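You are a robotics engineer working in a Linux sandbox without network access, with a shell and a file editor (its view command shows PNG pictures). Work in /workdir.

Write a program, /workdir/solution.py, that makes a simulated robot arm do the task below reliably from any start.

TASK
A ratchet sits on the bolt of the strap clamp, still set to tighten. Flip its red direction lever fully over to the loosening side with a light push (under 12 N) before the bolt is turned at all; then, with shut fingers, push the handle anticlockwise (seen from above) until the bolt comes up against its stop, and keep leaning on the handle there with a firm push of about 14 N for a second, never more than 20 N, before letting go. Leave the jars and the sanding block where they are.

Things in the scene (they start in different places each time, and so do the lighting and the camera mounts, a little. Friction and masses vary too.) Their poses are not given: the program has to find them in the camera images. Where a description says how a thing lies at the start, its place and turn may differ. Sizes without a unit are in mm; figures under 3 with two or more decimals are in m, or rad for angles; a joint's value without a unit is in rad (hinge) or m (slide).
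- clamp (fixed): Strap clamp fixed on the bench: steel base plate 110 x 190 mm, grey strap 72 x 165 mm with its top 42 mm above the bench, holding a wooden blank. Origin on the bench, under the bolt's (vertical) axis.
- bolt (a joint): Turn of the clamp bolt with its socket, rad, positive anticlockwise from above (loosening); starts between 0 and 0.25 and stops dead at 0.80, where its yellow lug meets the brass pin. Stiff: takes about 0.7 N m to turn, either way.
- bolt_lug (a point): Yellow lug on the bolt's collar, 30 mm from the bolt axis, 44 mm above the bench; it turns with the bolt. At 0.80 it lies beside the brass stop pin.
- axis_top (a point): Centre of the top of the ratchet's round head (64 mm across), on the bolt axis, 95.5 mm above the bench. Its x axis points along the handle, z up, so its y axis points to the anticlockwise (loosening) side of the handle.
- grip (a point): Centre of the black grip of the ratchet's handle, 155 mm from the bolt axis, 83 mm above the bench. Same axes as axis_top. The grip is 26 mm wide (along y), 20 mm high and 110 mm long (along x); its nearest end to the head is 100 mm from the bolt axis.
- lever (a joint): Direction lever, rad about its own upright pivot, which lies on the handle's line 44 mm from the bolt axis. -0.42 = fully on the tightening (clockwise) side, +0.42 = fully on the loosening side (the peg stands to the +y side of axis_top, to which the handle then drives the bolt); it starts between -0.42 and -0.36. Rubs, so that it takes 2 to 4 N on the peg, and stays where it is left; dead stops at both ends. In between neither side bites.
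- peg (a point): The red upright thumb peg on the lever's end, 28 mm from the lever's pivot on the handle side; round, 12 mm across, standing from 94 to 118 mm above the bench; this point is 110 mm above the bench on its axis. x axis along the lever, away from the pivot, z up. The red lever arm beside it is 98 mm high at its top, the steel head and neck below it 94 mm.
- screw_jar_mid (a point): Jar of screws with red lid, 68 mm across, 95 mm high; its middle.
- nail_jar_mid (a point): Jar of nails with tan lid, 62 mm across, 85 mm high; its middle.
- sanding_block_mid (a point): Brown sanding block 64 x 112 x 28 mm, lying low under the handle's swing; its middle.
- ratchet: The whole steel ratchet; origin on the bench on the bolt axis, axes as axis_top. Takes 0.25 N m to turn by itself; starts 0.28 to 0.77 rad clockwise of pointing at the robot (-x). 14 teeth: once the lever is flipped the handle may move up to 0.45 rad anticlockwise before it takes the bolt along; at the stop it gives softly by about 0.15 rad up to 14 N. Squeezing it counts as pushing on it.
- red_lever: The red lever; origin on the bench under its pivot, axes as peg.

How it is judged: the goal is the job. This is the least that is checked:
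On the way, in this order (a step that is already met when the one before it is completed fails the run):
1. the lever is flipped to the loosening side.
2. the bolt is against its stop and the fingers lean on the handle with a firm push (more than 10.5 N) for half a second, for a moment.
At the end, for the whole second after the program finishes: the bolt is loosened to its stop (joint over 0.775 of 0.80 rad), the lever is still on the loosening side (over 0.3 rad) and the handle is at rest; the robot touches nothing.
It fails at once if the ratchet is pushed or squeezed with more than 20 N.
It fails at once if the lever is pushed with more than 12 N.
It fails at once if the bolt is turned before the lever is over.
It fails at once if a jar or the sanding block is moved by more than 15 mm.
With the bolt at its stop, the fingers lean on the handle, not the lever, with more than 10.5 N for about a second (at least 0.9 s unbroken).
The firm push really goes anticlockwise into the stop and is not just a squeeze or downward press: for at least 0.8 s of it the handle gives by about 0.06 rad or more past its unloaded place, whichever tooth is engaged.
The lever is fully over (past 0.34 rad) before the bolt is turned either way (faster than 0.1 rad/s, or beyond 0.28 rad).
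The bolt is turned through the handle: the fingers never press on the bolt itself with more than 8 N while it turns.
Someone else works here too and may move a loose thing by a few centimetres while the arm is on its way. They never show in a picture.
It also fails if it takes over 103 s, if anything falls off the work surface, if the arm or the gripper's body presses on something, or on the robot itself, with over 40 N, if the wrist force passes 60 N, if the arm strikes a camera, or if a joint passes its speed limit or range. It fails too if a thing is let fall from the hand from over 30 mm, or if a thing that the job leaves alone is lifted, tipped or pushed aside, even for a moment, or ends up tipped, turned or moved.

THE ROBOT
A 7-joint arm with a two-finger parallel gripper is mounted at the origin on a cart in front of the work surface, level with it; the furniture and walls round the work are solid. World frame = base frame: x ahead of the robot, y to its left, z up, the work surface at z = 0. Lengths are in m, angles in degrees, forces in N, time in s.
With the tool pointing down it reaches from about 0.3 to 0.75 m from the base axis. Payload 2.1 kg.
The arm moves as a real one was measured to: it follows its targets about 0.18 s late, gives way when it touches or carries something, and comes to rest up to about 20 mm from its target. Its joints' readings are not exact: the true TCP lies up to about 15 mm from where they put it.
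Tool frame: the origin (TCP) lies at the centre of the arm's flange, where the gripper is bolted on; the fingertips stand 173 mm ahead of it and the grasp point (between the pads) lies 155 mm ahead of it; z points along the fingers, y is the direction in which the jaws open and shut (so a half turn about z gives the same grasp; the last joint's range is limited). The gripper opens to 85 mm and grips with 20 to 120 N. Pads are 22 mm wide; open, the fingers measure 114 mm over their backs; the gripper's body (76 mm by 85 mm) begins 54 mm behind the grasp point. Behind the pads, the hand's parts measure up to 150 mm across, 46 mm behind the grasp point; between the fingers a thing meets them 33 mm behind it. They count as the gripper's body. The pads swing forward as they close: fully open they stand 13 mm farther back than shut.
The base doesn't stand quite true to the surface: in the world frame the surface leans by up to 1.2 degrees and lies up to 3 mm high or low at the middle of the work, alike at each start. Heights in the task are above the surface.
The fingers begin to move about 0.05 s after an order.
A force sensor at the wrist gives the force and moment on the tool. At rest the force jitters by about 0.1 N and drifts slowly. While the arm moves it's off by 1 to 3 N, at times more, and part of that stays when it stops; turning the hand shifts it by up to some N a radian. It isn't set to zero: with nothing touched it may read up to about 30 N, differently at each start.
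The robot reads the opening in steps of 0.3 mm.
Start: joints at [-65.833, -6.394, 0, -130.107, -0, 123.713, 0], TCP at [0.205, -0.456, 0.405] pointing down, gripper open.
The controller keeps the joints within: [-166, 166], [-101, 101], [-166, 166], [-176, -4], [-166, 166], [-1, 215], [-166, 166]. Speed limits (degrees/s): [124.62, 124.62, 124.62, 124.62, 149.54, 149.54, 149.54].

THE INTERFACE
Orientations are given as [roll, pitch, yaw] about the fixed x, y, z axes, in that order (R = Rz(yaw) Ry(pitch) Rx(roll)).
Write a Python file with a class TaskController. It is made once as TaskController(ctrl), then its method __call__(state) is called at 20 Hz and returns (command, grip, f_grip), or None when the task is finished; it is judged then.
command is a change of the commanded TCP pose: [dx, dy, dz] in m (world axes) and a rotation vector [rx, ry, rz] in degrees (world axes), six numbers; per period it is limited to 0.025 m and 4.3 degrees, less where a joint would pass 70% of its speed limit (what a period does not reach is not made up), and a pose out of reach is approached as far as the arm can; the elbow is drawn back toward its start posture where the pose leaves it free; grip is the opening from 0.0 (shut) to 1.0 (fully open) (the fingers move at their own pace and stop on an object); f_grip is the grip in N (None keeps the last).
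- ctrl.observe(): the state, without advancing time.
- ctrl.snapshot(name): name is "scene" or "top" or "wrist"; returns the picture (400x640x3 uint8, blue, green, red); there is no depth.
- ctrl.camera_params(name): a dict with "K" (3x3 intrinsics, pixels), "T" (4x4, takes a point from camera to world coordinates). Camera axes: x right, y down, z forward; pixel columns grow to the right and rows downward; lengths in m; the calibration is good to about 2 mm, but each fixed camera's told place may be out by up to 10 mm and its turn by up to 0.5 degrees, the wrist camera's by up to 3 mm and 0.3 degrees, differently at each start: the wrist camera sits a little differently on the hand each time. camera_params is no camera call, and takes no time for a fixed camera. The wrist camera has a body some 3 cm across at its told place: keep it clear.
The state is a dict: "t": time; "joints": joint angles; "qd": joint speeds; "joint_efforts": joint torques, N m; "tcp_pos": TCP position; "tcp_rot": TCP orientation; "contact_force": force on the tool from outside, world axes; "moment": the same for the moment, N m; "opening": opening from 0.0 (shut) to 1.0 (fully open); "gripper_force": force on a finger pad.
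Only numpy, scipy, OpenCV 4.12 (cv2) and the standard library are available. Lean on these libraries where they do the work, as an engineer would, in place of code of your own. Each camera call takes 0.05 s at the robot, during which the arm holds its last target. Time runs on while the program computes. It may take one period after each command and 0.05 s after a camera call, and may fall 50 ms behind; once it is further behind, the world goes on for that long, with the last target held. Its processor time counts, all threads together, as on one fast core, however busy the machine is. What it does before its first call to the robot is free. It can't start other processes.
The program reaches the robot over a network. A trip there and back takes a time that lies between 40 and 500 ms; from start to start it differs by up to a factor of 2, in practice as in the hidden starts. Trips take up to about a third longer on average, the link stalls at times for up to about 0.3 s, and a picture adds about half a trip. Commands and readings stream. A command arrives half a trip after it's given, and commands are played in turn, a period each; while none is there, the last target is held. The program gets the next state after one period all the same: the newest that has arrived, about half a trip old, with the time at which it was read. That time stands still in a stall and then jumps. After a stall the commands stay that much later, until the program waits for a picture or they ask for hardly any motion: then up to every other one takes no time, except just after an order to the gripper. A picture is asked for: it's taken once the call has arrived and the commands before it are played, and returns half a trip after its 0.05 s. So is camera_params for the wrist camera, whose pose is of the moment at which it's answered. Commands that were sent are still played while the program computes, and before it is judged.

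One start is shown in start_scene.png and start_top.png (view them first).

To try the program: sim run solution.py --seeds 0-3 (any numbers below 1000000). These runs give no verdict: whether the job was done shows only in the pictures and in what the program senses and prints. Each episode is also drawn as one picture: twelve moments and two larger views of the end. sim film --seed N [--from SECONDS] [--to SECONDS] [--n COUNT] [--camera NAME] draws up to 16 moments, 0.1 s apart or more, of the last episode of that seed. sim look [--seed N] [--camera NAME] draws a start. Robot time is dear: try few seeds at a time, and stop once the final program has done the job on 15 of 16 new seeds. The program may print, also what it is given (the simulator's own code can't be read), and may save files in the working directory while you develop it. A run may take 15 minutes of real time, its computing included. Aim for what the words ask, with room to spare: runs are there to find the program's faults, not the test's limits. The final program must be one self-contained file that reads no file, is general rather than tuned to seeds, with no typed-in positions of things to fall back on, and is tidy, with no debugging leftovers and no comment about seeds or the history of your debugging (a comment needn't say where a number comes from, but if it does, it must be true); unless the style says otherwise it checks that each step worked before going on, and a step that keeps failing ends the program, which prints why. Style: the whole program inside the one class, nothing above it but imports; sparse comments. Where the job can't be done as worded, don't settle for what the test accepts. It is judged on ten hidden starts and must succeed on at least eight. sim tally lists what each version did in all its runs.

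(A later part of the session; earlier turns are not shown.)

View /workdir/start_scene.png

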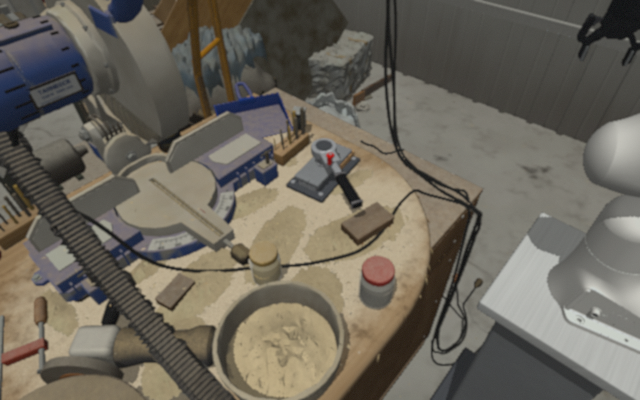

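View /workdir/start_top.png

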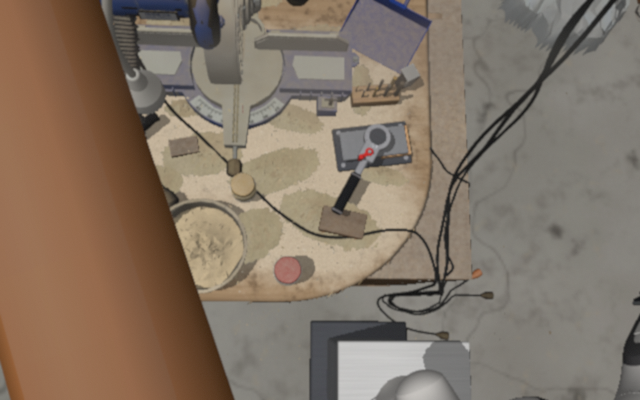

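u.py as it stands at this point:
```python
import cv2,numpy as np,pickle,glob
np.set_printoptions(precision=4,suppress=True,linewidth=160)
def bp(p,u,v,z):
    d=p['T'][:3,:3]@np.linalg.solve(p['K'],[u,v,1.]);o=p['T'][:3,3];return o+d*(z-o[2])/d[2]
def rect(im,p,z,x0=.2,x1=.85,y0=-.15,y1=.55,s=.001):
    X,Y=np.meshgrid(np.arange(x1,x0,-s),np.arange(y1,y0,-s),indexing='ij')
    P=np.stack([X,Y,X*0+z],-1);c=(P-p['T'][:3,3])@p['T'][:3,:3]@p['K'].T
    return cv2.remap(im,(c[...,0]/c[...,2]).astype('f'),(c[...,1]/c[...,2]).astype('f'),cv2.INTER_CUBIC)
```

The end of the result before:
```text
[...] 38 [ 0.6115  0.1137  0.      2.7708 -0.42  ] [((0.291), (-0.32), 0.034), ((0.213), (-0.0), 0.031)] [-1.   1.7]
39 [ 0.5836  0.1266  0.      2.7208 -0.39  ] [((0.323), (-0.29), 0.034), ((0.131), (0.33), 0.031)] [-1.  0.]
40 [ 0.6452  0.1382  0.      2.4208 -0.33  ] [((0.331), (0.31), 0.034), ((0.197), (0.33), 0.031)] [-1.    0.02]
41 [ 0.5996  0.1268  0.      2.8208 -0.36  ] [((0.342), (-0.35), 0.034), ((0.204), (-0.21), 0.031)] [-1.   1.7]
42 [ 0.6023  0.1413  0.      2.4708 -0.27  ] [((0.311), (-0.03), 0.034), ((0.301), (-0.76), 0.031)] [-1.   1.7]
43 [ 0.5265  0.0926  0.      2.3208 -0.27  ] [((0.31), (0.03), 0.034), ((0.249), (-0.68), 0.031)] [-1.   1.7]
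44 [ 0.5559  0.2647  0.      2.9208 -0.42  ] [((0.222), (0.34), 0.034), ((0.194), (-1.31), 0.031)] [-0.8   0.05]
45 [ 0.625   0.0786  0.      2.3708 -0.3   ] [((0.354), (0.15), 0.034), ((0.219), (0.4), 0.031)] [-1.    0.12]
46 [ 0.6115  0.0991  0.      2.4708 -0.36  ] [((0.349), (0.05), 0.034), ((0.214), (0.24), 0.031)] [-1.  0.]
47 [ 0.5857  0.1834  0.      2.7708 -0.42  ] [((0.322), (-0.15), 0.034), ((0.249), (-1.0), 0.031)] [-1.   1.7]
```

```bash
cd /workdir; cat > wrap.py <<'E'

import pickle, sys
Base=TaskController
class TaskController(Base):
    TOUCH=False
    REDONLY=False
    def __init__(s,ctrl):
        super().__init__(ctrl); s.log=[]; s.pics=[]; s.n=0
        s.tag='%.4f'%ctrl.camera_params('scene')['T'][0,3]; print('tag',s.tag)
        np.set_printoptions(precision=4,suppress=True)
    def __call__(s,st):
        r=super().__call__(st)
        g=s.job;names=[]
        while g is not None and hasattr(g,'gi_code'): names.append(g.gi_code.co_name); g=g.gi_yieldfrom
        s.log.append(dict(st=st,ref=s.ref.copy(),trim=s.trim.copy(),zero=s.zero.copy(),ph='/'.join(names[1:]),axis=s.axis,angle=getattr(s,'angle',0),tip=s._tip()))
        if r is None: pickle.dump((s.log,s.pics),open(f'/workdir/d/r_{s.tag}.pk','wb'))
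        return r
    def _measure(s,im,cam):
        p=super()._measure(im,cam); s.pics.append(('m',im,cam,p)); print('%.1f measure'%s.state['t'],p); return p
    def _find_jars(s,im,cam):
        j=super()._find_jars(im,cam); s.pics.append(('j',im,cam,np.r_[s.axis,s.angle]))
        print('%.1f jars'%s.state['t'],[(round(float(np.linalg.norm(c-s.axis[:2])),3),round(float(np.arctan2(*(c-s.axis[:2])[::-1])%6.283-s.angle),2),r) for c,r in j])
        return [k for k in j if k[1]>.033 or not s.REDONLY]
    def _push_peg(s,o):
        if s.TOUCH and not s.n:
            s.n=1; s.grip=0.
            yield from s._move(s._place(s.angle,0,0,.106),s.yaw,.04); yield from s._settle(.001,1.5); yield from s._tare()
            for i in range(200):
                yield s._command(s.ref-s.UP*.00015,s.yaw)
                if s._force()[2]>5: break
            yield from s._wait(.5)
            yield from s._move(s.ref+s.UP*.05,s.yaw,.06)
        yield from super()._push_peg(o)
E
cat solution.py wrap.py | sed 's/TOUCH=False/TOUCH=True/; s/REDONLY=False/REDONLY=True/' > dev.py
cat > show.py <<'E'
from u import *
import sys
log,pics=pickle.load(open(f'd/r_{sys.argv[1]}.pk','rb'));t0,t1,k=float(sys.argv[2]),float(sys.argv[3]),int(sys.argv[4])
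for L in log[::k]:
    st=L['st']
    if not t0<=st['t']<=t1: continue
    a=L['angle'];d=L['tip']-L['axis'];pol=np.arctan2(d[1],d[0])%(2*np.pi)
    if 'loosen' in L['ph']: a=np.radians(st['tcp_rot'][2])+np.pi
    R=np.array([[np.cos(a),np.sin(a),0],[-np.sin(a),np.cos(a),0],[0,0,1]])
    w=np.r_[st['contact_force'],st['moment']]-L['zero'];m=R@w[3:]/.165
    f=lambda v,n=1:' '.join(f'{x:6.{n}f}' for x in v)
    print(f"{st['t']:6.2f} tip{f(R@d*1e3)} pol {pol:.3f} err{f(R@(L['tip']-L['ref'])*1e3)} trim{f(R@L['trim']*1e3)} F{f(R@w[:3])} M{f([-m[1],m[0]])} o{st['opening']:.2f}",'/'.join(L['ph'].split('/')[1:]).replace('_',''))
E
sim run dev.py --seeds 0
```

```text
seed 0: ran (68.37 s, 0.42 s of it while the program computed)
  peaks (forces smoothed over 0.04 s; joint_speed as a share of its limit): {'wrist_N': 26.95, 'joint_speed': 0.28}
  printed:
    tag 0.1008
    4.1 measure [ 0.6248  0.1637  0.0031  3.0108 -0.3903]
    24.1 measure [ 0.623   0.1659  0.0055  3.2406 -0.0851]
    34.6 measure [0.6241 0.1652 0.0039 3.3416 0.4371]
    36.9 jars [(0.29, -0.66, 0.034), (0.301, -1.5, 0.031)]
    65.8 measure [0.6237 0.1655 0.0043 4.1486 0.4344]
    Done: lever over, bolt on its stop.
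seed 0 drawn, picture: /workdir/pics/film_5_0.png
1 run
```

```bash
cd /workdir; python3 show.py 0.1008 4 35 4
```

```bash
cd /workdir; python3 show.py 0.1008 36 66 5
```

View /workdir/pics/film_5_0.png

```text
  4.05 tip  60.9    3.4  161.1 pol 3.076 err   5.9    3.4   -3.9 trim   0.0    0.0    0.0 F   2.0   -3.4   -8.1 M   0.2    0.1 o1.00 inspect/wait
  4.72 tip  74.8    4.3  156.8 pol 3.068 err   6.0    4.4   -3.8 trim   0.0    0.0    0.0 F   1.9   -3.3   -8.1 M   0.3   -0.1 o1.00 pushpeg/move
  4.92 tip  74.6    4.5  156.9 pol 3.072 err  10.3    4.6   -0.2 trim   0.0    0.0    0.0 F   2.0   -3.5   -8.0 M   0.4   -0.0 o0.91 pushpeg/move
  5.12 tip  73.9    5.1  156.6 pol 3.080 err  16.3    5.2    4.9 trim   0.0    0.0    0.0 F   2.7   -3.1   -8.4 M   0.4   -0.0 o0.56 pushpeg/move
  5.32 tip  72.1    5.9  156.3 pol 3.092 err  22.8    5.9   11.2 trim   0.0    0.0    0.0 F   2.0   -3.2   -8.5 M   0.4   -0.0 o0.21 pushpeg/move
  5.53 tip  67.0    6.2  152.8 pol 3.103 err  27.0    6.3   15.1 trim   0.0    0.0    0.0 F   2.2   -2.9   -7.5 M   0.4   -0.1 o0.00 pushpeg/move
  5.72 tip  60.0    6.0  146.5 pol 3.111 err  29.6    6.1   16.4 trim   0.0    0.0    0.0 F   1.6   -2.6   -7.7 M   0.4    0.0 o0.00 pushpeg/move
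  5.92 tip  51.0    5.7  138.7 pol 3.122 err  29.8    5.7   15.9 trim   0.0    0.0    0.0 F   1.5   -3.3   -7.1 M   0.3   -0.0 o0.00 pushpeg/move
  6.12 tip  41.6    5.6  131.0 pol 3.144 err  28.8    5.6   14.8 trim   0.0    0.0    0.0 F   2.2   -3.5   -8.0 M   0.3   -0.1 o0.00 pushpeg/move
  6.33 tip  32.2    5.6  123.5 pol 3.184 err  26.1    5.6   12.7 trim   0.0    0.0    0.0 F   2.5   -2.8   -7.2 M   0.3   -0.1 o0.00 pushpeg/move
  6.52 tip  23.8    5.8  116.8 pol 3.248 err  22.2    5.8    9.5 trim   0.0    0.0    0.0 F   2.7   -2.6   -8.5 M   0.3   -0.0 o0.00 pushpeg/move
  6.72 tip  16.3    5.8  110.8 pol 3.352 err  16.3    5.8    4.8 trim   0.0    0.0    0.0 F   1.6   -3.0   -7.7 M   0.3   -0.1 o0.00 pushpeg/move
  6.92 tip  10.7    5.5  106.4 pol 3.486 err  10.7    5.5    0.4 trim   0.0    0.0    0.0 F   2.5   -3.3   -7.7 M   0.3   -0.1 o0.00 pushpeg/settle/wait
  7.12 tip   7.5    5.1  104.0 pol 3.608 err   7.5    5.1   -2.0 trim   0.0    0.0    0.0 F   2.1   -3.5   -7.9 M   0.4   -0.1 o0.00 pushpeg/settle/wait
  7.32 tip   6.7    4.7  103.8 pol 3.623 err   6.7    4.7   -2.2 trim  -1.1   -1.1    0.8 F   1.9   -3.4   -8.1 M   0.3   -0.0 o0.00 pushpeg/settle
  7.53 tip   6.5    4.4  103.9 pol 3.605 err   6.5    4.4   -2.1 trim  -3.1   -2.4    1.5 F   1.8   -3.3   -8.2 M   0.3   -0.1 o0.00 pushpeg/settle
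  7.72 tip   5.7    3.8  104.5 pol 3.596 err   5.7    3.8   -1.5 trim  -4.9   -3.6    2.0 F   2.3   -3.4   -8.4 M   0.4   -0.0 o0.00 pushpeg/settle
  7.92 tip   3.6    2.2  105.7 pol 3.562 err   3.6    2.2   -0.3 trim  -6.2   -4.5    2.3 F   2.1   -3.8   -7.8 M   0.4   -0.1 o0.00 pushpeg/settle
  8.12 tip   1.1    0.7  106.0 pol 3.535 err   1.1    0.7   -0.0 trim  -6.9   -4.9    2.3 F   2.2   -3.4   -8.0 M   0.5   -0.1 o0.00 pushpeg/settle
  8.32 tip  -0.9   -0.5  105.9 pol 0.381 err  -0.9   -0.5   -0.1 trim  -6.9   -4.9    2.3 F   2.1   -3.2   -7.9 M   0.5   -0.0 o0.00 pushpeg/tare/wait
  8.51 tip  -2.1   -1.2  105.8 pol 0.369 err  -2.1   -1.2    0.4 trim  -6.9   -4.9    2.3 F  -0.1   -0.4   -0.1 M  -0.0   -0.0 o0.00 pushpeg
  8.72 tip  -2.6   -1.4  105.7 pol 0.351 err  -2.6   -1.4    0.9 trim  -6.9   -4.9    2.3 F  -0.3   -0.1   -0.1 M   0.0    0.1 o0.00 pushpeg
  8.93 tip  -2.5   -1.3  105.4 pol 0.354 err  -2.5   -1.3    1.2 trim  -6.9   -4.9    2.3 F  -0.1    0.0    0.2 M   0.0   -0.0 o0.00 pushpeg
  9.12 tip  -2.3   -1.2  104.9 pol 0.361 err  -2.3   -1.2    1.3 trim  -6.9   -4.9    2.3 F  -0.1   -0.0    0.2 M   0.1    0.1 o0.00 pushpeg
  9.32 tip  -2.1   -1.2  104.3 pol 0.369 err  -2.1   -1.2    1.3 trim  -6.9   -4.9    2.3 F  -0.2   -0.1    0.1 M  -0.0    0.0 o0.00 pushpeg
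  9.53 tip  -1.9   -1.1  103.7 pol 0.378 err  -1.9   -1.1    1.3 trim  -6.9   -4.9    2.3 F  -0.3   -0.1   -0.2 M  -0.1    0.0 o0.00 pushpeg
  9.71 tip  -1.8   -1.0  103.2 pol 0.385 err  -1.8   -1.0    1.4 trim  -6.9   -4.9    2.3 F  -0.2    0.1   -0.2 M   0.1    0.1 o0.00 pushpeg
  9.91 tip  -1.6   -1.0  102.8 pol 0.394 err  -1.6   -1.0    1.6 trim  -6.9   -4.9    2.3 F  -0.1    0.1   -0.0 M  -0.0    0.0 o0.00 pushpeg
 10.12 tip  -1.5   -0.9  102.2 pol 0.401 err  -1.5   -0.9    1.6 trim  -6.9   -4.9    2.3 F  -0.3   -0.2   -0.1 M  -0.0    0.0 o0.00 pushpeg
 10.32 tip  -1.3   -0.8  101.7 pol 0.424 err  -1.3   -0.8    1.7 trim  -6.9   -4.9    2.3 F  -0.3   -0.0    0.2 M  -0.1    0.0 o0.00 pushpeg
 10.51 tip  -1.3   -0.8  101.4 pol 0.434 err  -1.3   -0.8    2.0 trim  -6.9   -4.9    2.3 F  -0.0   -0.1    0.6 M   0.4    0.2 o0.00 pushpeg
 10.72 tip  -1.3   -0.8  101.4 pol 0.432 err  -1.3   -0.8    2.6 trim  -6.9   -4.9    2.3 F   0.1    0.2    0.8 M   0.4    0.2 o0.00 pushpeg
 10.93 tip  -1.3   -0.8  101.4 pol 0.439 err  -1.3   -0.8    3.2 trim  -6.9   -4.9    2.3 F   0.1    0.0    1.1 M   0.4    0.2 o-0.00 pushpeg
 11.12 tip  -1.2   -0.8  101.4 pol 0.445 err  -1.2   -0.8    3.8 trim  -6.9   -4.9    2.3 F   0.2    0.1    1.4 M   0.5    0.1 o-0.00 pushpeg
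 11.32 tip  -1.2   -0.8  101.4 pol 0.444 err  -1.2   -0.8    4.4 trim  -6.9   -4.9    2.3 F   0.2   -0.0    1.7 M   0.5    0.1 o-0.00 pushpeg
 11.52 tip  -1.2   -0.8  101.4 pol 0.456 err  -1.2   -0.8    5.0 trim  -6.9   -4.9    2.3 F   0.2    0.0    2.0 M   0.6    0.2 o-0.00 pushpeg
 11.72 tip  -1.2   -0.8  101.3 pol 0.456 err  -1.2   -0.8    5.5 trim  -6.9   -4.9    2.3 F   0.2    0.0    2.3 M   0.5    0.2 o-0.00 pushpeg
 11.92 tip  -1.2   -0.8  101.3 pol 0.462 err  -1.2   -0.8    6.1 trim  -6.9   -4.9    2.3 F   0.0    0.1    2.4 M   0.5    0.2 o-0.00 pushpeg
 12.12 tip  -1.2   -0.8  101.3 pol 0.463 err  -1.2   -0.8    6.7 trim  -6.9   -4.9    2.3 F  -0.0   -0.0    2.6 M   0.5    0.2 o-0.00 pushpeg
 12.32 tip  -1.2   -0.8  101.3 pol 0.466 err  -1.2   -0.8    7.3 trim  -6.9   -4.9    2.3 F   0.1    0.0    2.8 M   0.6    0.2 o-0.00 pushpeg
 12.53 tip  -1.2   -0.8  101.3 pol 0.469 err  -1.2   -0.8    7.9 trim  -6.9   -4.9    2.3 F   0.2    0.0    3.2 M   0.6    0.2 o-0.00 pushpeg
 12.72 tip  -1.2   -0.8  101.3 pol 0.470 err  -1.2   -0.8    8.5 trim  -6.9   -4.9    2.3 F   0.3   -0.1    3.4 M   0.6    0.3 o-0.00 pushpeg
 12.92 tip  -1.2   -0.8  101.3 pol 0.477 err  -1.2   -0.8    9.1 trim  -6.9   -4.9    2.3 F   0.3    0.1    3.8 M   0.8    0.3 o-0.00 pushpeg
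 13.12 tip  -1.2   -0.8  101.2 pol 0.475 err  -1.2   -0.8    9.6 trim  -6.9   -4.9    2.3 F   0.2    0.1    4.2 M   0.8    0.3 o-0.00 pushpeg
 13.32 tip  -1.2   -0.8  101.2 pol 0.479 err  -1.2   -0.8   10.2 trim  -6.9   -4.9    2.3 F   0.1    0.2    4.4 M   0.9    0.3 o-0.00 pushpeg
 13.53 tip  -1.2   -0.8  101.2 pol 0.480 err  -1.2   -0.8   10.8 trim  -6.9   -4.9    2.3 F   0.3    0.3    4.8 M   0.9    0.3 o-0.00 pushpeg
 13.72 tip  -1.2   -0.8  101.2 pol 0.484 err  -1.2   -0.8   11.3 trim  -6.9   -4.9    2.3 F   0.7    0.3    5.0 M   1.1    0.5 o-0.00 pushpeg/wait
 13.91 tip  -1.2   -0.8  101.2 pol 0.481 err  -1.2   -0.8   11.3 trim  -6.9   -4.9    2.3 F   0.6    0.2    5.5 M   1.4    0.5 o-0.00 pushpeg/wait
 14.12 tip  -1.2   -0.8  101.2 pol 0.486 err  -1.2   -0.8   11.3 trim  -6.9   -4.9    2.3 F   0.7    0.3    5.5 M   1.5    0.6 o-0.00 pushpeg/wait
 14.32 tip  -1.2   -0.8  101.2 pol 0.487 err  -1.2   -0.8    6.6 trim  -6.9   -4.9    2.3 F   0.6    0.2    5.6 M   1.5    0.6 o-0.00 pushpeg/move
 14.52 tip  -1.2   -0.8  101.2 pol 0.492 err  -1.2   -0.8   -9.1 trim  -6.9   -4.9    2.3 F   0.9    0.3    5.6 M   1.5    0.6 o-0.00 pushpeg/move
 14.72 tip  -1.3   -0.9  101.3 pol 0.466 err  -1.3   -0.9  -27.0 trim  -6.9   -4.9    2.3 F   1.6    0.8    4.0 M   3.1    1.3 o-0.00 pushpeg/move
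 14.93 tip  -3.5   -1.7  103.4 pol 0.324 err  -3.5   -1.7  -35.9 trim  -6.9   -4.9    2.3 F  -0.1    0.6   -1.0 M   0.3    0.1 o0.00 pushpeg/move
 15.12 tip  -8.3   -3.5  114.1 pol 0.268 err -11.0   -2.3  -25.9 trim  -6.9   -4.9    2.3 F  -0.3   -0.4   -0.3 M  -0.0    0.0 o0.00 pushpeg/pushpeg/move
 15.32 tip  -9.6   -4.0  129.9 pol 0.263 err -22.5    1.7  -10.1 trim  -6.9   -4.9    2.3 F   0.1    0.1   -0.1 M  -0.0   -0.0 o0.00 pushpeg/pushpeg/move
 15.52 tip  -9.1   -4.8  135.8 pol 0.356 err -36.9    7.4   -4.1 trim  -6.9   -4.9    2.3 F   0.1    0.4    0.1 M   0.1    0.2 o0.00 pushpeg/pushpeg/move
 15.72 tip  -5.6   -9.9  135.2 pol 0.924 err -49.9    9.5   -4.8 trim  -6.9   -4.9    2.3 F  -1.5   -0.1    0.2 M  -0.4    0.0 o0.00 pushpeg/pushpeg/move
 15.93 tip   7.1  -16.5  133.9 pol 1.847 err -52.1    9.6   -6.1 trim  -6.9   -4.9    2.3 F  -1.1   -0.3   -1.2 M  -0.2   -0.0 o0.00 pushpeg/pushpeg/move
 16.12 tip  23.8  -22.5  134.9 pol 2.253 err -45.5    8.0   -5.1 trim  -6.9   -4.9    2.3 F  -0.9   -0.0    0.3 M  -0.2   -0.0 o0.00 pushpeg/pushpeg/move
 16.32 tip  40.1  -29.1  136.0 pol 2.383 err -31.9    2.6   -4.0 trim  -6.9   -4.9    2.3 F  -0.4   -0.1    0.0 M  -0.2   -0.1 o0.00 pushpeg/pushpeg/settle/wait
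 16.52 tip  53.3  -34.0  136.1 pol 2.443 err -18.7   -2.3   -3.9 trim  -6.9   -4.9    2.3 F   0.1   -0.6    0.2 M  -0.1   -0.1 o0.00 pushpeg/pushpeg/settle/wait
 16.73 tip  59.2  -35.2  136.3 pol 2.474 err -12.8   -3.6   -3.7 trim  -6.9   -4.9    2.3 F   0.1   -0.6   -0.3 M  -0.0   -0.1 o0.00 pushpeg/pushpeg/settle/wait
 16.93 tip  60.0  -34.9  136.3 pol 2.484 err -12.0   -3.2   -3.7 trim  -4.4   -3.4    3.4 F  -0.5   -0.1   -0.2 M  -0.3   -0.1 o0.00 pushpeg/pushpeg/settle
 17.12 tip  60.0  -34.9  136.2 pol 2.485 err -12.0   -3.2   -3.8 trim  -0.8   -2.4    4.5 F  -0.4    0.1    0.1 M  -0.3    0.1 o0.00 pushpeg/pushpeg/settle
 17.32 tip  60.7  -34.5  136.3 pol 2.494 err -11.3   -2.9   -3.7 trim   2.7   -1.5    5.6 F  -0.4    0.1   -0.2 M  -0.3    0.0 o0.00 pushpeg/pushpeg/settle
 17.52 tip  63.2  -33.2  137.2 pol 2.527 err  -8.8   -1.6   -2.8 trim   5.7   -0.9    6.6 F  -0.3   -0.3   -0.7 M  -0.2   -0.0 o0.00 pushpeg/pushpeg/settle
 17.73 tip  66.6  -31.8  138.7 pol 2.565 err  -5.4   -0.2   -1.3 trim   7.7   -0.7    7.2 F   0.3   -0.2   -0.2 M  -0.2   -0.0 o0.00 pushpeg/pushpeg/settle
 17.93 tip  70.2  -31.1  139.9 pol 2.593 err  -1.8    0.5   -0.1 trim   8.3   -0.7    7.3 F  -0.2   -0.4    0.0 M  -0.3    0.0 o0.00 pushpeg/pushpeg/descend/tare/wait
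 18.12 tip  73.0  -30.7  140.8 pol 2.612 err   1.0    0.9    2.0 trim   8.3   -0.7    7.3 F  -0.1    0.2   -0.1 M  -0.0    0.0 o0.00 pushpeg/pushpeg/descend
 18.32 tip  74.7  -30.7  141.2 pol 2.621 err   2.7    1.0    9.8 trim   8.3   -0.7    7.3 F  -0.3    0.4    0.1 M  -0.0    0.0 o0.00 pushpeg/pushpeg/descend
 18.52 tip  75.1  -30.7  140.9 pol 2.623 err   3.1    1.0   20.1 trim   8.3   -0.7    7.3 F  -0.2    0.5    0.3 M  -0.1   -0.1 o0.00 pushpeg/pushpeg/descend
 18.73 tip  76.4  -30.1  137.5 pol 2.635 err   4.4    1.5   26.3 trim   8.3   -0.7    7.3 F   0.0    0.1    0.1 M  -0.0    0.0 o0.00 pushpeg/pushpeg/descend
 18.92 tip  78.8  -29.1  131.1 pol 2.657 err   6.8    2.6   24.1 trim   8.3   -0.7    7.3 F  -0.4    0.1    0.2 M   0.2    0.1 o0.00 pushpeg/pushpeg/descend
 19.12 tip  79.9  -28.8  121.4 pol 2.665 err   7.9    2.9   14.4 trim   8.3   -0.7    7.3 F   0.5    0.5    0.6 M   0.1   -0.0 o0.00 pushpeg/pushpeg/settle/wait
 19.31 tip  79.7  -29.0  116.5 pol 2.661 err   7.7    2.6    9.5 trim   8.3   -0.7    7.3 F   3.0    1.9    4.3 M   4.5    2.9 o0.00 pushpeg/pushpeg/settle/wait
 19.52 tip  79.7  -29.0  116.5 pol 2.662 err   7.7    2.7    9.5 trim   6.6   -1.3    6.1 F   1.9    1.7    4.4 M   3.5    2.4 o0.00 pushpeg/pushpeg/settle
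 19.73 tip  79.7  -29.0  116.5 pol 2.662 err   7.7    2.7    9.5 trim   4.2   -2.1    3.4 F   2.1    1.4    4.5 M   3.5    2.4 o0.00 pushpeg/pushpeg/settle
 19.93 tip  79.7  -29.0  116.5 pol 2.662 err   7.7    2.7    9.5 trim   1.9   -2.9    0.5 F   2.1    1.3    4.6 M   3.7    2.1 o0.00 pushpeg/pushpeg/settle
 20.12 tip  79.7  -28.9  116.5 pol 2.662 err   7.7    2.7    9.5 trim  -0.4   -3.7   -2.3 F   2.3    1.1    4.7 M   3.8    1.9 o0.00 pushpeg/pushpeg/settle
 20.32 tip  79.7  -28.9  116.3 pol 2.663 err   7.7    2.7    9.3 trim  -2.7   -4.5   -5.2 F   2.3    1.0    6.2 M   4.0    1.9 o0.00 pushpeg/pushpeg/settle
 20.52 tip  79.6  -28.9  116.2 pol 2.662 err   7.6    2.7    9.2 trim  -5.0   -5.3   -7.9 F   3.0    1.4    8.2 M   5.4    2.5 o0.00 pushpeg/pushpeg/settle
 20.73 tip  79.4  -29.1  116.1 pol 2.659 err   7.4    2.5    9.1 trim  -7.3   -6.1  -10.7 F   4.1    1.3    9.4 M   6.8    2.7 o0.00 pushpeg/pushpeg/settle
 20.92 tip  78.7  -30.2  115.8 pol 2.645 err   6.7    1.5    8.8 trim  -9.3   -6.7  -13.3 F   6.8    2.5   13.0 M  10.9    4.9 o0.00 pushpeg/pushpeg/settle
 21.11 tip  78.5  -30.3  115.8 pol 2.643 err   6.5    1.4    8.8 trim -11.3   -7.1  -16.0 F   7.2    2.7   14.0 M  12.4    5.0 o0.00 pushpeg/pushpeg/settle
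 21.32 tip  78.0  -31.9  115.8 pol 2.623 err   6.0   -0.3    8.8 trim -13.2   -7.2  -18.6 F   8.5    2.2   15.4 M  14.2    4.2 o0.00 pushpeg/pushpeg/settle
 21.52 tip  77.3  -34.3  115.8 pol 2.593 err   5.3   -2.7    8.8 trim -13.6   -7.2  -19.3 F   9.8    1.2   16.9 M  15.7    3.4 o-0.00 pushpeg/pushpeg/tare/wait
 21.72 tip  76.5  -36.6  115.8 pol 2.564 err   4.5   -7.1    8.8 trim -14.3   -6.5  -20.6 F   0.7   -0.5    1.6 M   1.6   -1.0 o-0.00 pushpeg/pushpeg
 21.93 tip  75.9  -38.3  115.8 pol 2.544 err   3.9  -11.5    8.8 trim -15.2   -5.3  -22.4 F   0.8   -0.9    2.1 M   1.6   -1.5 o-0.00 pushpeg/pushpeg
 22.12 tip  75.9  -38.4  115.8 pol 2.543 err   3.9  -14.4    8.8 trim -15.9   -3.9  -24.1 F   1.4   -1.1    2.7 M   2.4   -2.2 o-0.00 pushpeg/pushpeg
 22.32 tip  75.8  -38.2  115.8 pol 2.544 err   3.8  -17.1    8.8 trim -16.7   -2.6  -25.0 F   2.0   -2.4    3.3 M   3.6   -3.9 o-0.00 pushpeg/pushpeg
 22.52 tip  75.7  -38.1  115.8 pol 2.545 err   3.7  -19.7    8.8 trim -17.4   -1.0  -25.0 F   2.8   -3.7    4.2 M   4.7   -5.7 o-0.00 pushpeg/pushpeg
 22.72 tip  75.6  -37.9  115.8 pol 2.546 err   3.6  -18.2    8.8 trim -17.8    0.1  -25.0 F   3.2   -4.3    4.9 M   5.8   -7.4 o-0.00 pushpeg/pushpeg/move
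 22.93 tip  75.5  -37.7  115.8 pol 2.547 err   3.5  -12.8    6.9 trim -17.8    0.1  -25.0 F   4.0   -5.9    5.9 M   7.1   -9.5 o-0.00 pushpeg/pushpeg/move
 23.12 tip  75.5  -37.7  115.8 pol 2.547 err   3.5  -12.8  -14.4 trim -17.8    0.1  -25.0 F   4.0   -5.5    6.1 M   7.0   -9.6 o-0.00 pushpeg/pushpeg/move
 23.32 tip  75.4  -37.9  115.9 pol 2.545 err   8.8  -20.8  -26.5 trim -17.8    0.1  -25.0 F   4.0   -4.9    4.4 M   6.9   -8.2 o-0.00 inspect/move
 23.52 tip  75.3  -38.0  116.8 pol 2.543 err  19.6  -36.9  -46.7 trim -17.8    0.1  -25.0 F  -0.4   -9.7   -5.8 M  -0.1  -16.5 o0.03 inspect/move
 23.73 tip  74.2  -37.7  117.1 pol 2.541 err  19.2  -37.7  -47.9 trim -17.8    0.1  -25.0 F  -3.3   -7.4  -17.5 M  -6.6  -12.5 o0.37 inspect/wait
 23.93 tip  54.5  -17.2  124.9 pol 2.705 err  -0.5  -17.2  -40.1 trim -17.8    0.1  -25.0 F -10.8   -0.3  -17.3 M -15.6   -3.4 o0.72 inspect/wait
 24.06 tip  39.9   -1.4  133.3 pol 2.976 err -15.1   -1.4  -31.7 trim -17.8    0.1  -25.0 F -10.0   -0.4  -17.2 M -16.0   -2.4 o0.94 inspect/wait
 24.89 tip  35.3   -6.4  132.9 pol 3.061 err -21.0    6.7  -24.8 trim -17.3    4.1  -25.0 F  -9.6    0.9  -16.8 M -15.5    0.3 o1.00 pushpeg/pushpeg/move
 25.10 tip  35.3   -6.4  132.9 pol 3.061 err -32.4   14.1  -12.0 trim -17.3    4.1  -25.0 F  -9.4    1.1  -16.7 M -15.6    0.3 o0.95 pushpeg/pushpeg/move
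 25.30 tip  36.2   -8.9  132.2 pol 3.001 err -35.8   14.5   -7.8 trim -17.3    4.1  -25.0 F  -9.8    1.7  -16.1 M -16.0    0.4 o0.62 pushpeg/pushpeg/settle/wait
 25.48 tip  45.6  -15.5  124.3 pol 2.913 err -26.4    7.9  -15.7 trim -17.3    4.1  -25.0 F  -9.6    0.9  -16.9 M -15.8    0.4 o0.28 pushpeg/pushpeg/settle/wait
 25.68 tip  54.4  -21.4  114.3 pol 2.867 err -17.6    2.0  -25.7 trim -17.3    4.1  -25.0 F  -7.6    1.1  -17.1 M -15.6    0.3 o0.00 pushpeg/pushpeg/settle/wait
 25.90 tip  55.6  -21.7  112.8 pol 2.869 err -16.4    1.7  -27.2 trim -12.4    3.6  -16.9 F  -9.0    1.6  -16.8 M -16.0    0.7 o0.00 pushpeg/pushpeg/settle
 26.10 tip  55.5  -21.7  112.8 pol 2.868 err -16.5    1.7  -27.2 trim  -7.5    3.1   -8.7 F  -9.0    1.6  -16.3 M -15.9    0.5 o0.00 pushpeg/pushpeg/settle
 26.29 tip  55.2  -21.8  113.7 pol 2.865 err -16.8    1.6  -26.3 trim  -2.5    2.6   -0.6 F  -8.9    1.4  -17.3 M -15.8    0.6 o0.00 pushpeg/pushpeg/settle
 26.50 tip  55.1  -22.2  120.6 pol 2.857 err -16.9    1.2  -19.4 trim   2.7    2.2    6.1 F  -9.0    1.4  -16.6 M -15.8    0.6 o0.00 pushpeg/pushpeg/settle
 26.69 tip  58.1  -22.9  129.0 pol 2.865 err -13.9    0.5  -11.0 trim   7.3    2.0   10.3 F  -8.9    1.0  -16.9 M -15.7    0.6 o0.00 pushpeg/pushpeg/settle
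 26.89 tip  63.3  -23.4  137.0 pol 2.887 err  -8.7    0.0   -3.0 trim  10.4    1.9   12.0 F  -8.9    0.9  -17.1 M -15.6    0.6 o0.00 pushpeg/pushpeg/settle
 26.92 tip  63.9  -23.4  137.8 pol 2.890 err  -8.1   -0.0   -2.2 trim  12.8    1.9   12.7 F  -9.0    1.2  -17.1 M -15.6    0.6 o0.00 pushpeg/pushpeg/settle
 27.30 tip  72.0  -23.4  144.8 pol 2.926 err  -0.0   -0.0    4.8 trim  13.1    1.9   12.1 F  -9.2    1.7  -17.4 M -15.6    0.6 o0.00 pushpeg/pushpeg/descend/tare/wait
 27.50 tip  73.7  -23.2  144.8 pol 2.936 err   1.7    0.2    5.9 trim  13.1    1.9   12.1 F  -0.3   -0.3    0.4 M  -0.1   -0.0 o0.00 pushpeg/pushpeg/descend
 27.69 tip  75.8  -23.2  144.9 pol 2.944 err   3.8    0.2   13.5 trim  13.1    1.9   12.1 F  -0.0    0.0   -0.2 M  -0.0   -0.0 o0.00 pushpeg/pushpeg/descend
 27.89 tip  77.2  -23.3  145.0 pol 2.948 err   5.2    0.1   24.2 trim  13.1    1.9   12.1 F   0.0    0.1    0.2 M  -0.1   -0.1 o0.00 pushpeg/pushpeg/descend
 28.10 tip  79.5  -22.9  143.0 pol 2.960 err   7.5    0.5   31.8 trim  13.1    1.9   12.1 F  -0.5    0.1    0.5 M  -0.3   -0.1 o0.00 pushpeg/pushpeg/descend
 28.30 tip  84.3  -21.8  138.0 pol 2.987 err  12.3    1.6   31.0 trim  13.1    1.9   12.1 F   0.2   -0.5    0.5 M  -0.2   -0.1 o0.00 pushpeg/pushpeg/descend
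 28.42 tip  85.8  -21.6  133.6 pol 2.994 err  13.8    1.8   26.6 trim  13.1    1.9   12.1 F   0.9    0.1    1.1 M  -0.2   -0.1 o0.00 pushpeg/pushpeg/settle/wait
 28.70 tip  86.6  -21.6  120.7 pol 2.996 err  14.6    1.8   13.7 trim  13.1    1.9   12.1 F  -0.1    0.0    0.5 M  -0.2   -0.1 o0.00 pushpeg/pushpeg/settle/wait
 28.89 tip  86.6  -21.7  117.9 pol 2.995 err  14.6    1.7   10.9 trim   9.9    1.5   10.6 F   0.1   -0.0    0.1 M  -0.2   -0.1 o0.00 pushpeg/pushpeg/settle
 29.10 tip  86.5  -21.8  117.9 pol 2.994 err  14.5    1.6   10.9 trim   5.5    1.1    7.4 F   0.2   -0.0    0.3 M  -0.3   -0.1 o0.00 pushpeg/pushpeg/settle
 29.30 tip  86.2  -21.9  117.9 pol 2.991 err  14.2    1.4   10.9 trim   1.2    0.6    4.1 F   0.3    0.0    0.4 M  -0.2   -0.1 o0.00 pushpeg/pushpeg/settle
 29.50 tip  85.4  -22.1  115.4 pol 2.987 err  13.4    1.3    8.4 trim  -2.9    0.2    1.3 F   0.3   -0.6    0.5 M  -0.2   -0.0 o0.00 pushpeg/pushpeg/settle
 29.70 tip  83.7  -22.6  111.3 pol 2.977 err  11.7    0.8    4.3 trim  -6.7   -0.1   -0.5 F  -0.3    0.1   -0.5 M  -0.2    0.0 o0.00 pushpeg/pushpeg/settle
 29.90 tip  79.8  -23.4  108.1 pol 2.956 err   7.8    0.0    1.1 trim  -9.6   -0.2   -1.2 F  -0.1   -0.3   -0.5 M  -0.1   -0.1 o0.00 pushpeg/pushpeg/settle
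 30.10 tip  75.7  -23.8  105.8 pol 2.935 err   3.7   -0.5   -1.2 trim -11.2   -0.1   -1.1 F   0.4    0.4    0.7 M  -0.1   -0.0 o0.00 pushpeg/pushpeg/settle
 30.15 tip  74.7  -23.9  105.4 pol 2.930 err   2.7   -0.6   -1.6 trim -12.0    0.1   -0.6 F   0.5    0.1    0.5 M  -0.2   -0.0 o0.00 pushpeg/pushpeg/settle
 30.48 tip  69.5  -24.3  104.2 pol 2.904 err  -2.5   -1.0   -2.8 trim -11.5    0.3    0.2 F  -0.1    0.0    0.3 M  -0.2   -0.0 o0.00 pushpeg/pushpeg/settle
 30.70 tip  68.3  -24.4  104.3 pol 2.898 err  -3.7   -1.0   -2.7 trim -10.5    0.6    1.0 F   0.3   -0.1    0.3 M  -0.2   -0.0 o0.00 pushpeg/pushpeg/settle
 30.90 tip  67.5  -24.3  104.8 pol 2.894 err  -4.5   -0.9   -2.2 trim -10.2    0.7    1.2 F   0.1    0.1    0.4 M  -0.2   -0.1 o0.00 pushpeg/pushpeg/tare/wait
 31.10 tip  67.3  -24.2  104.9 pol 2.895 err  -4.7   -2.9   -2.1 trim  -9.5    0.8    1.5 F  -0.0    0.0    0.2 M   0.1   -0.0 o0.00 pushpeg/pushpeg
 31.30 tip  67.3  -24.1  104.9 pol 2.896 err  -4.7   -5.7   -2.1 trim  -8.5    1.0    1.9 F  -0.0   -0.0    0.1 M  -0.0   -0.0 o0.00 pushpeg/pushpeg
 31.50 tip  67.1  -23.3  104.9 pol 2.906 err  -4.9   -7.6   -2.1 trim  -7.6    1.1    2.4 F   0.1   -0.3    0.0 M   0.1    0.0 o0.00 pushpeg/pushpeg
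 31.70 tip  67.0  -22.9  104.9 pol 2.911 err  -5.0  -10.0   -2.1 trim  -6.6    1.1    2.8 F   0.2   -1.6   -0.1 M   0.6   -2.5 o-0.00 pushpeg/pushpeg
 31.89 tip  67.0  -22.8  104.9 pol 2.913 err  -5.0  -12.7   -2.1 trim  -5.6    1.4    3.2 F   0.4   -2.5   -0.0 M   1.0   -3.8 o-0.00 pushpeg/pushpeg
 32.09 tip  66.9  -22.3  104.9 pol 2.919 err  -5.1  -15.0   -2.1 trim  -4.5    2.1    3.6 F   2.2   -3.0    0.2 M   4.0   -4.6 o-0.00 pushpeg/pushpeg
 32.30 tip  66.9  -21.5  104.8 pol 2.930 err  -5.1  -17.0   -2.2 trim  -3.5    3.3    4.0 F   2.6   -3.0    1.3 M   5.1   -4.8 o-0.00 pushpeg/pushpeg
 32.50 tip  66.7  -18.4  104.3 pol 2.971 err  -5.3  -16.8   -2.7 trim  -2.5    4.6    4.5 F   2.4   -3.4    1.4 M   4.5   -4.1 o-0.00 pushpeg/pushpeg
 32.70 tip  66.8  -13.5  104.1 pol 3.040 err  -5.2  -14.7   -2.9 trim  -1.4    5.6    5.1 F   1.5   -2.5    0.9 M   3.3   -3.6 o-0.00 pushpeg/pushpeg
 32.90 tip  66.6   -9.4  104.0 pol 3.101 err  -5.4  -13.3   -3.0 trim  -0.4    6.2    5.7 F   0.6   -3.2   -0.3 M   1.3   -5.2 o-0.00 pushpeg/pushpeg
 33.10 tip  66.4   -7.0  104.0 pol 3.135 err  -5.6  -11.9   -3.0 trim   0.5    6.7    6.1 F  -0.4   -4.6   -0.8 M  -0.3   -6.8 o-0.00 pushpeg/pushpeg/move
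 33.30 tip  66.1   -4.2  104.0 pol 3.178 err  -5.9   -1.9   -3.0 trim   0.5    6.7    6.1 F  -1.9   -4.4   -2.2 M  -2.4   -6.6 o-0.00 pushpeg/pushpeg/move
 33.50 tip  65.7   -1.4  104.0 pol 3.220 err  -6.3    0.9  -21.5 trim   0.5    6.7    6.1 F  -2.2   -4.0   -2.6 M  -3.2   -6.4 o-0.00 pushpeg/pushpeg/move
 33.70 tip  65.7   -1.4  104.0 pol 3.219 err  -2.9    0.4  -34.5 trim   0.5    6.7    6.1 F  -2.2   -3.1   -2.8 M  -3.2   -5.0 o-0.00 inspect/move
 33.89 tip  65.1   -1.5  109.1 pol 3.217 err   9.2   -1.4  -54.0 trim   0.5    6.7    6.1 F  -0.6    0.6   -0.7 M   0.1   -0.2 o-0.00 inspect/move
 34.10 tip  65.7   -0.6  130.2 pol 3.232 err  10.7   -0.6  -34.8 trim   0.5    6.7    6.1 F  -0.0    0.3    0.4 M   0.3    0.1 o0.26 inspect/wait
 34.30 tip  61.3    1.3  152.6 pol 3.262 err   6.3    1.3  -12.4 trim   0.5    6.7    6.1 F   0.3   -0.0   -0.5 M   0.3   -0.0 o0.61 inspect/wait
 34.50 tip  54.9    2.6  165.5 pol 3.289 err  -0.1    2.6    0.5 trim   0.5    6.7    6.1 F  -0.5   -0.0    0.5 M   0.0   -0.0 o0.94 inspect/wait
```

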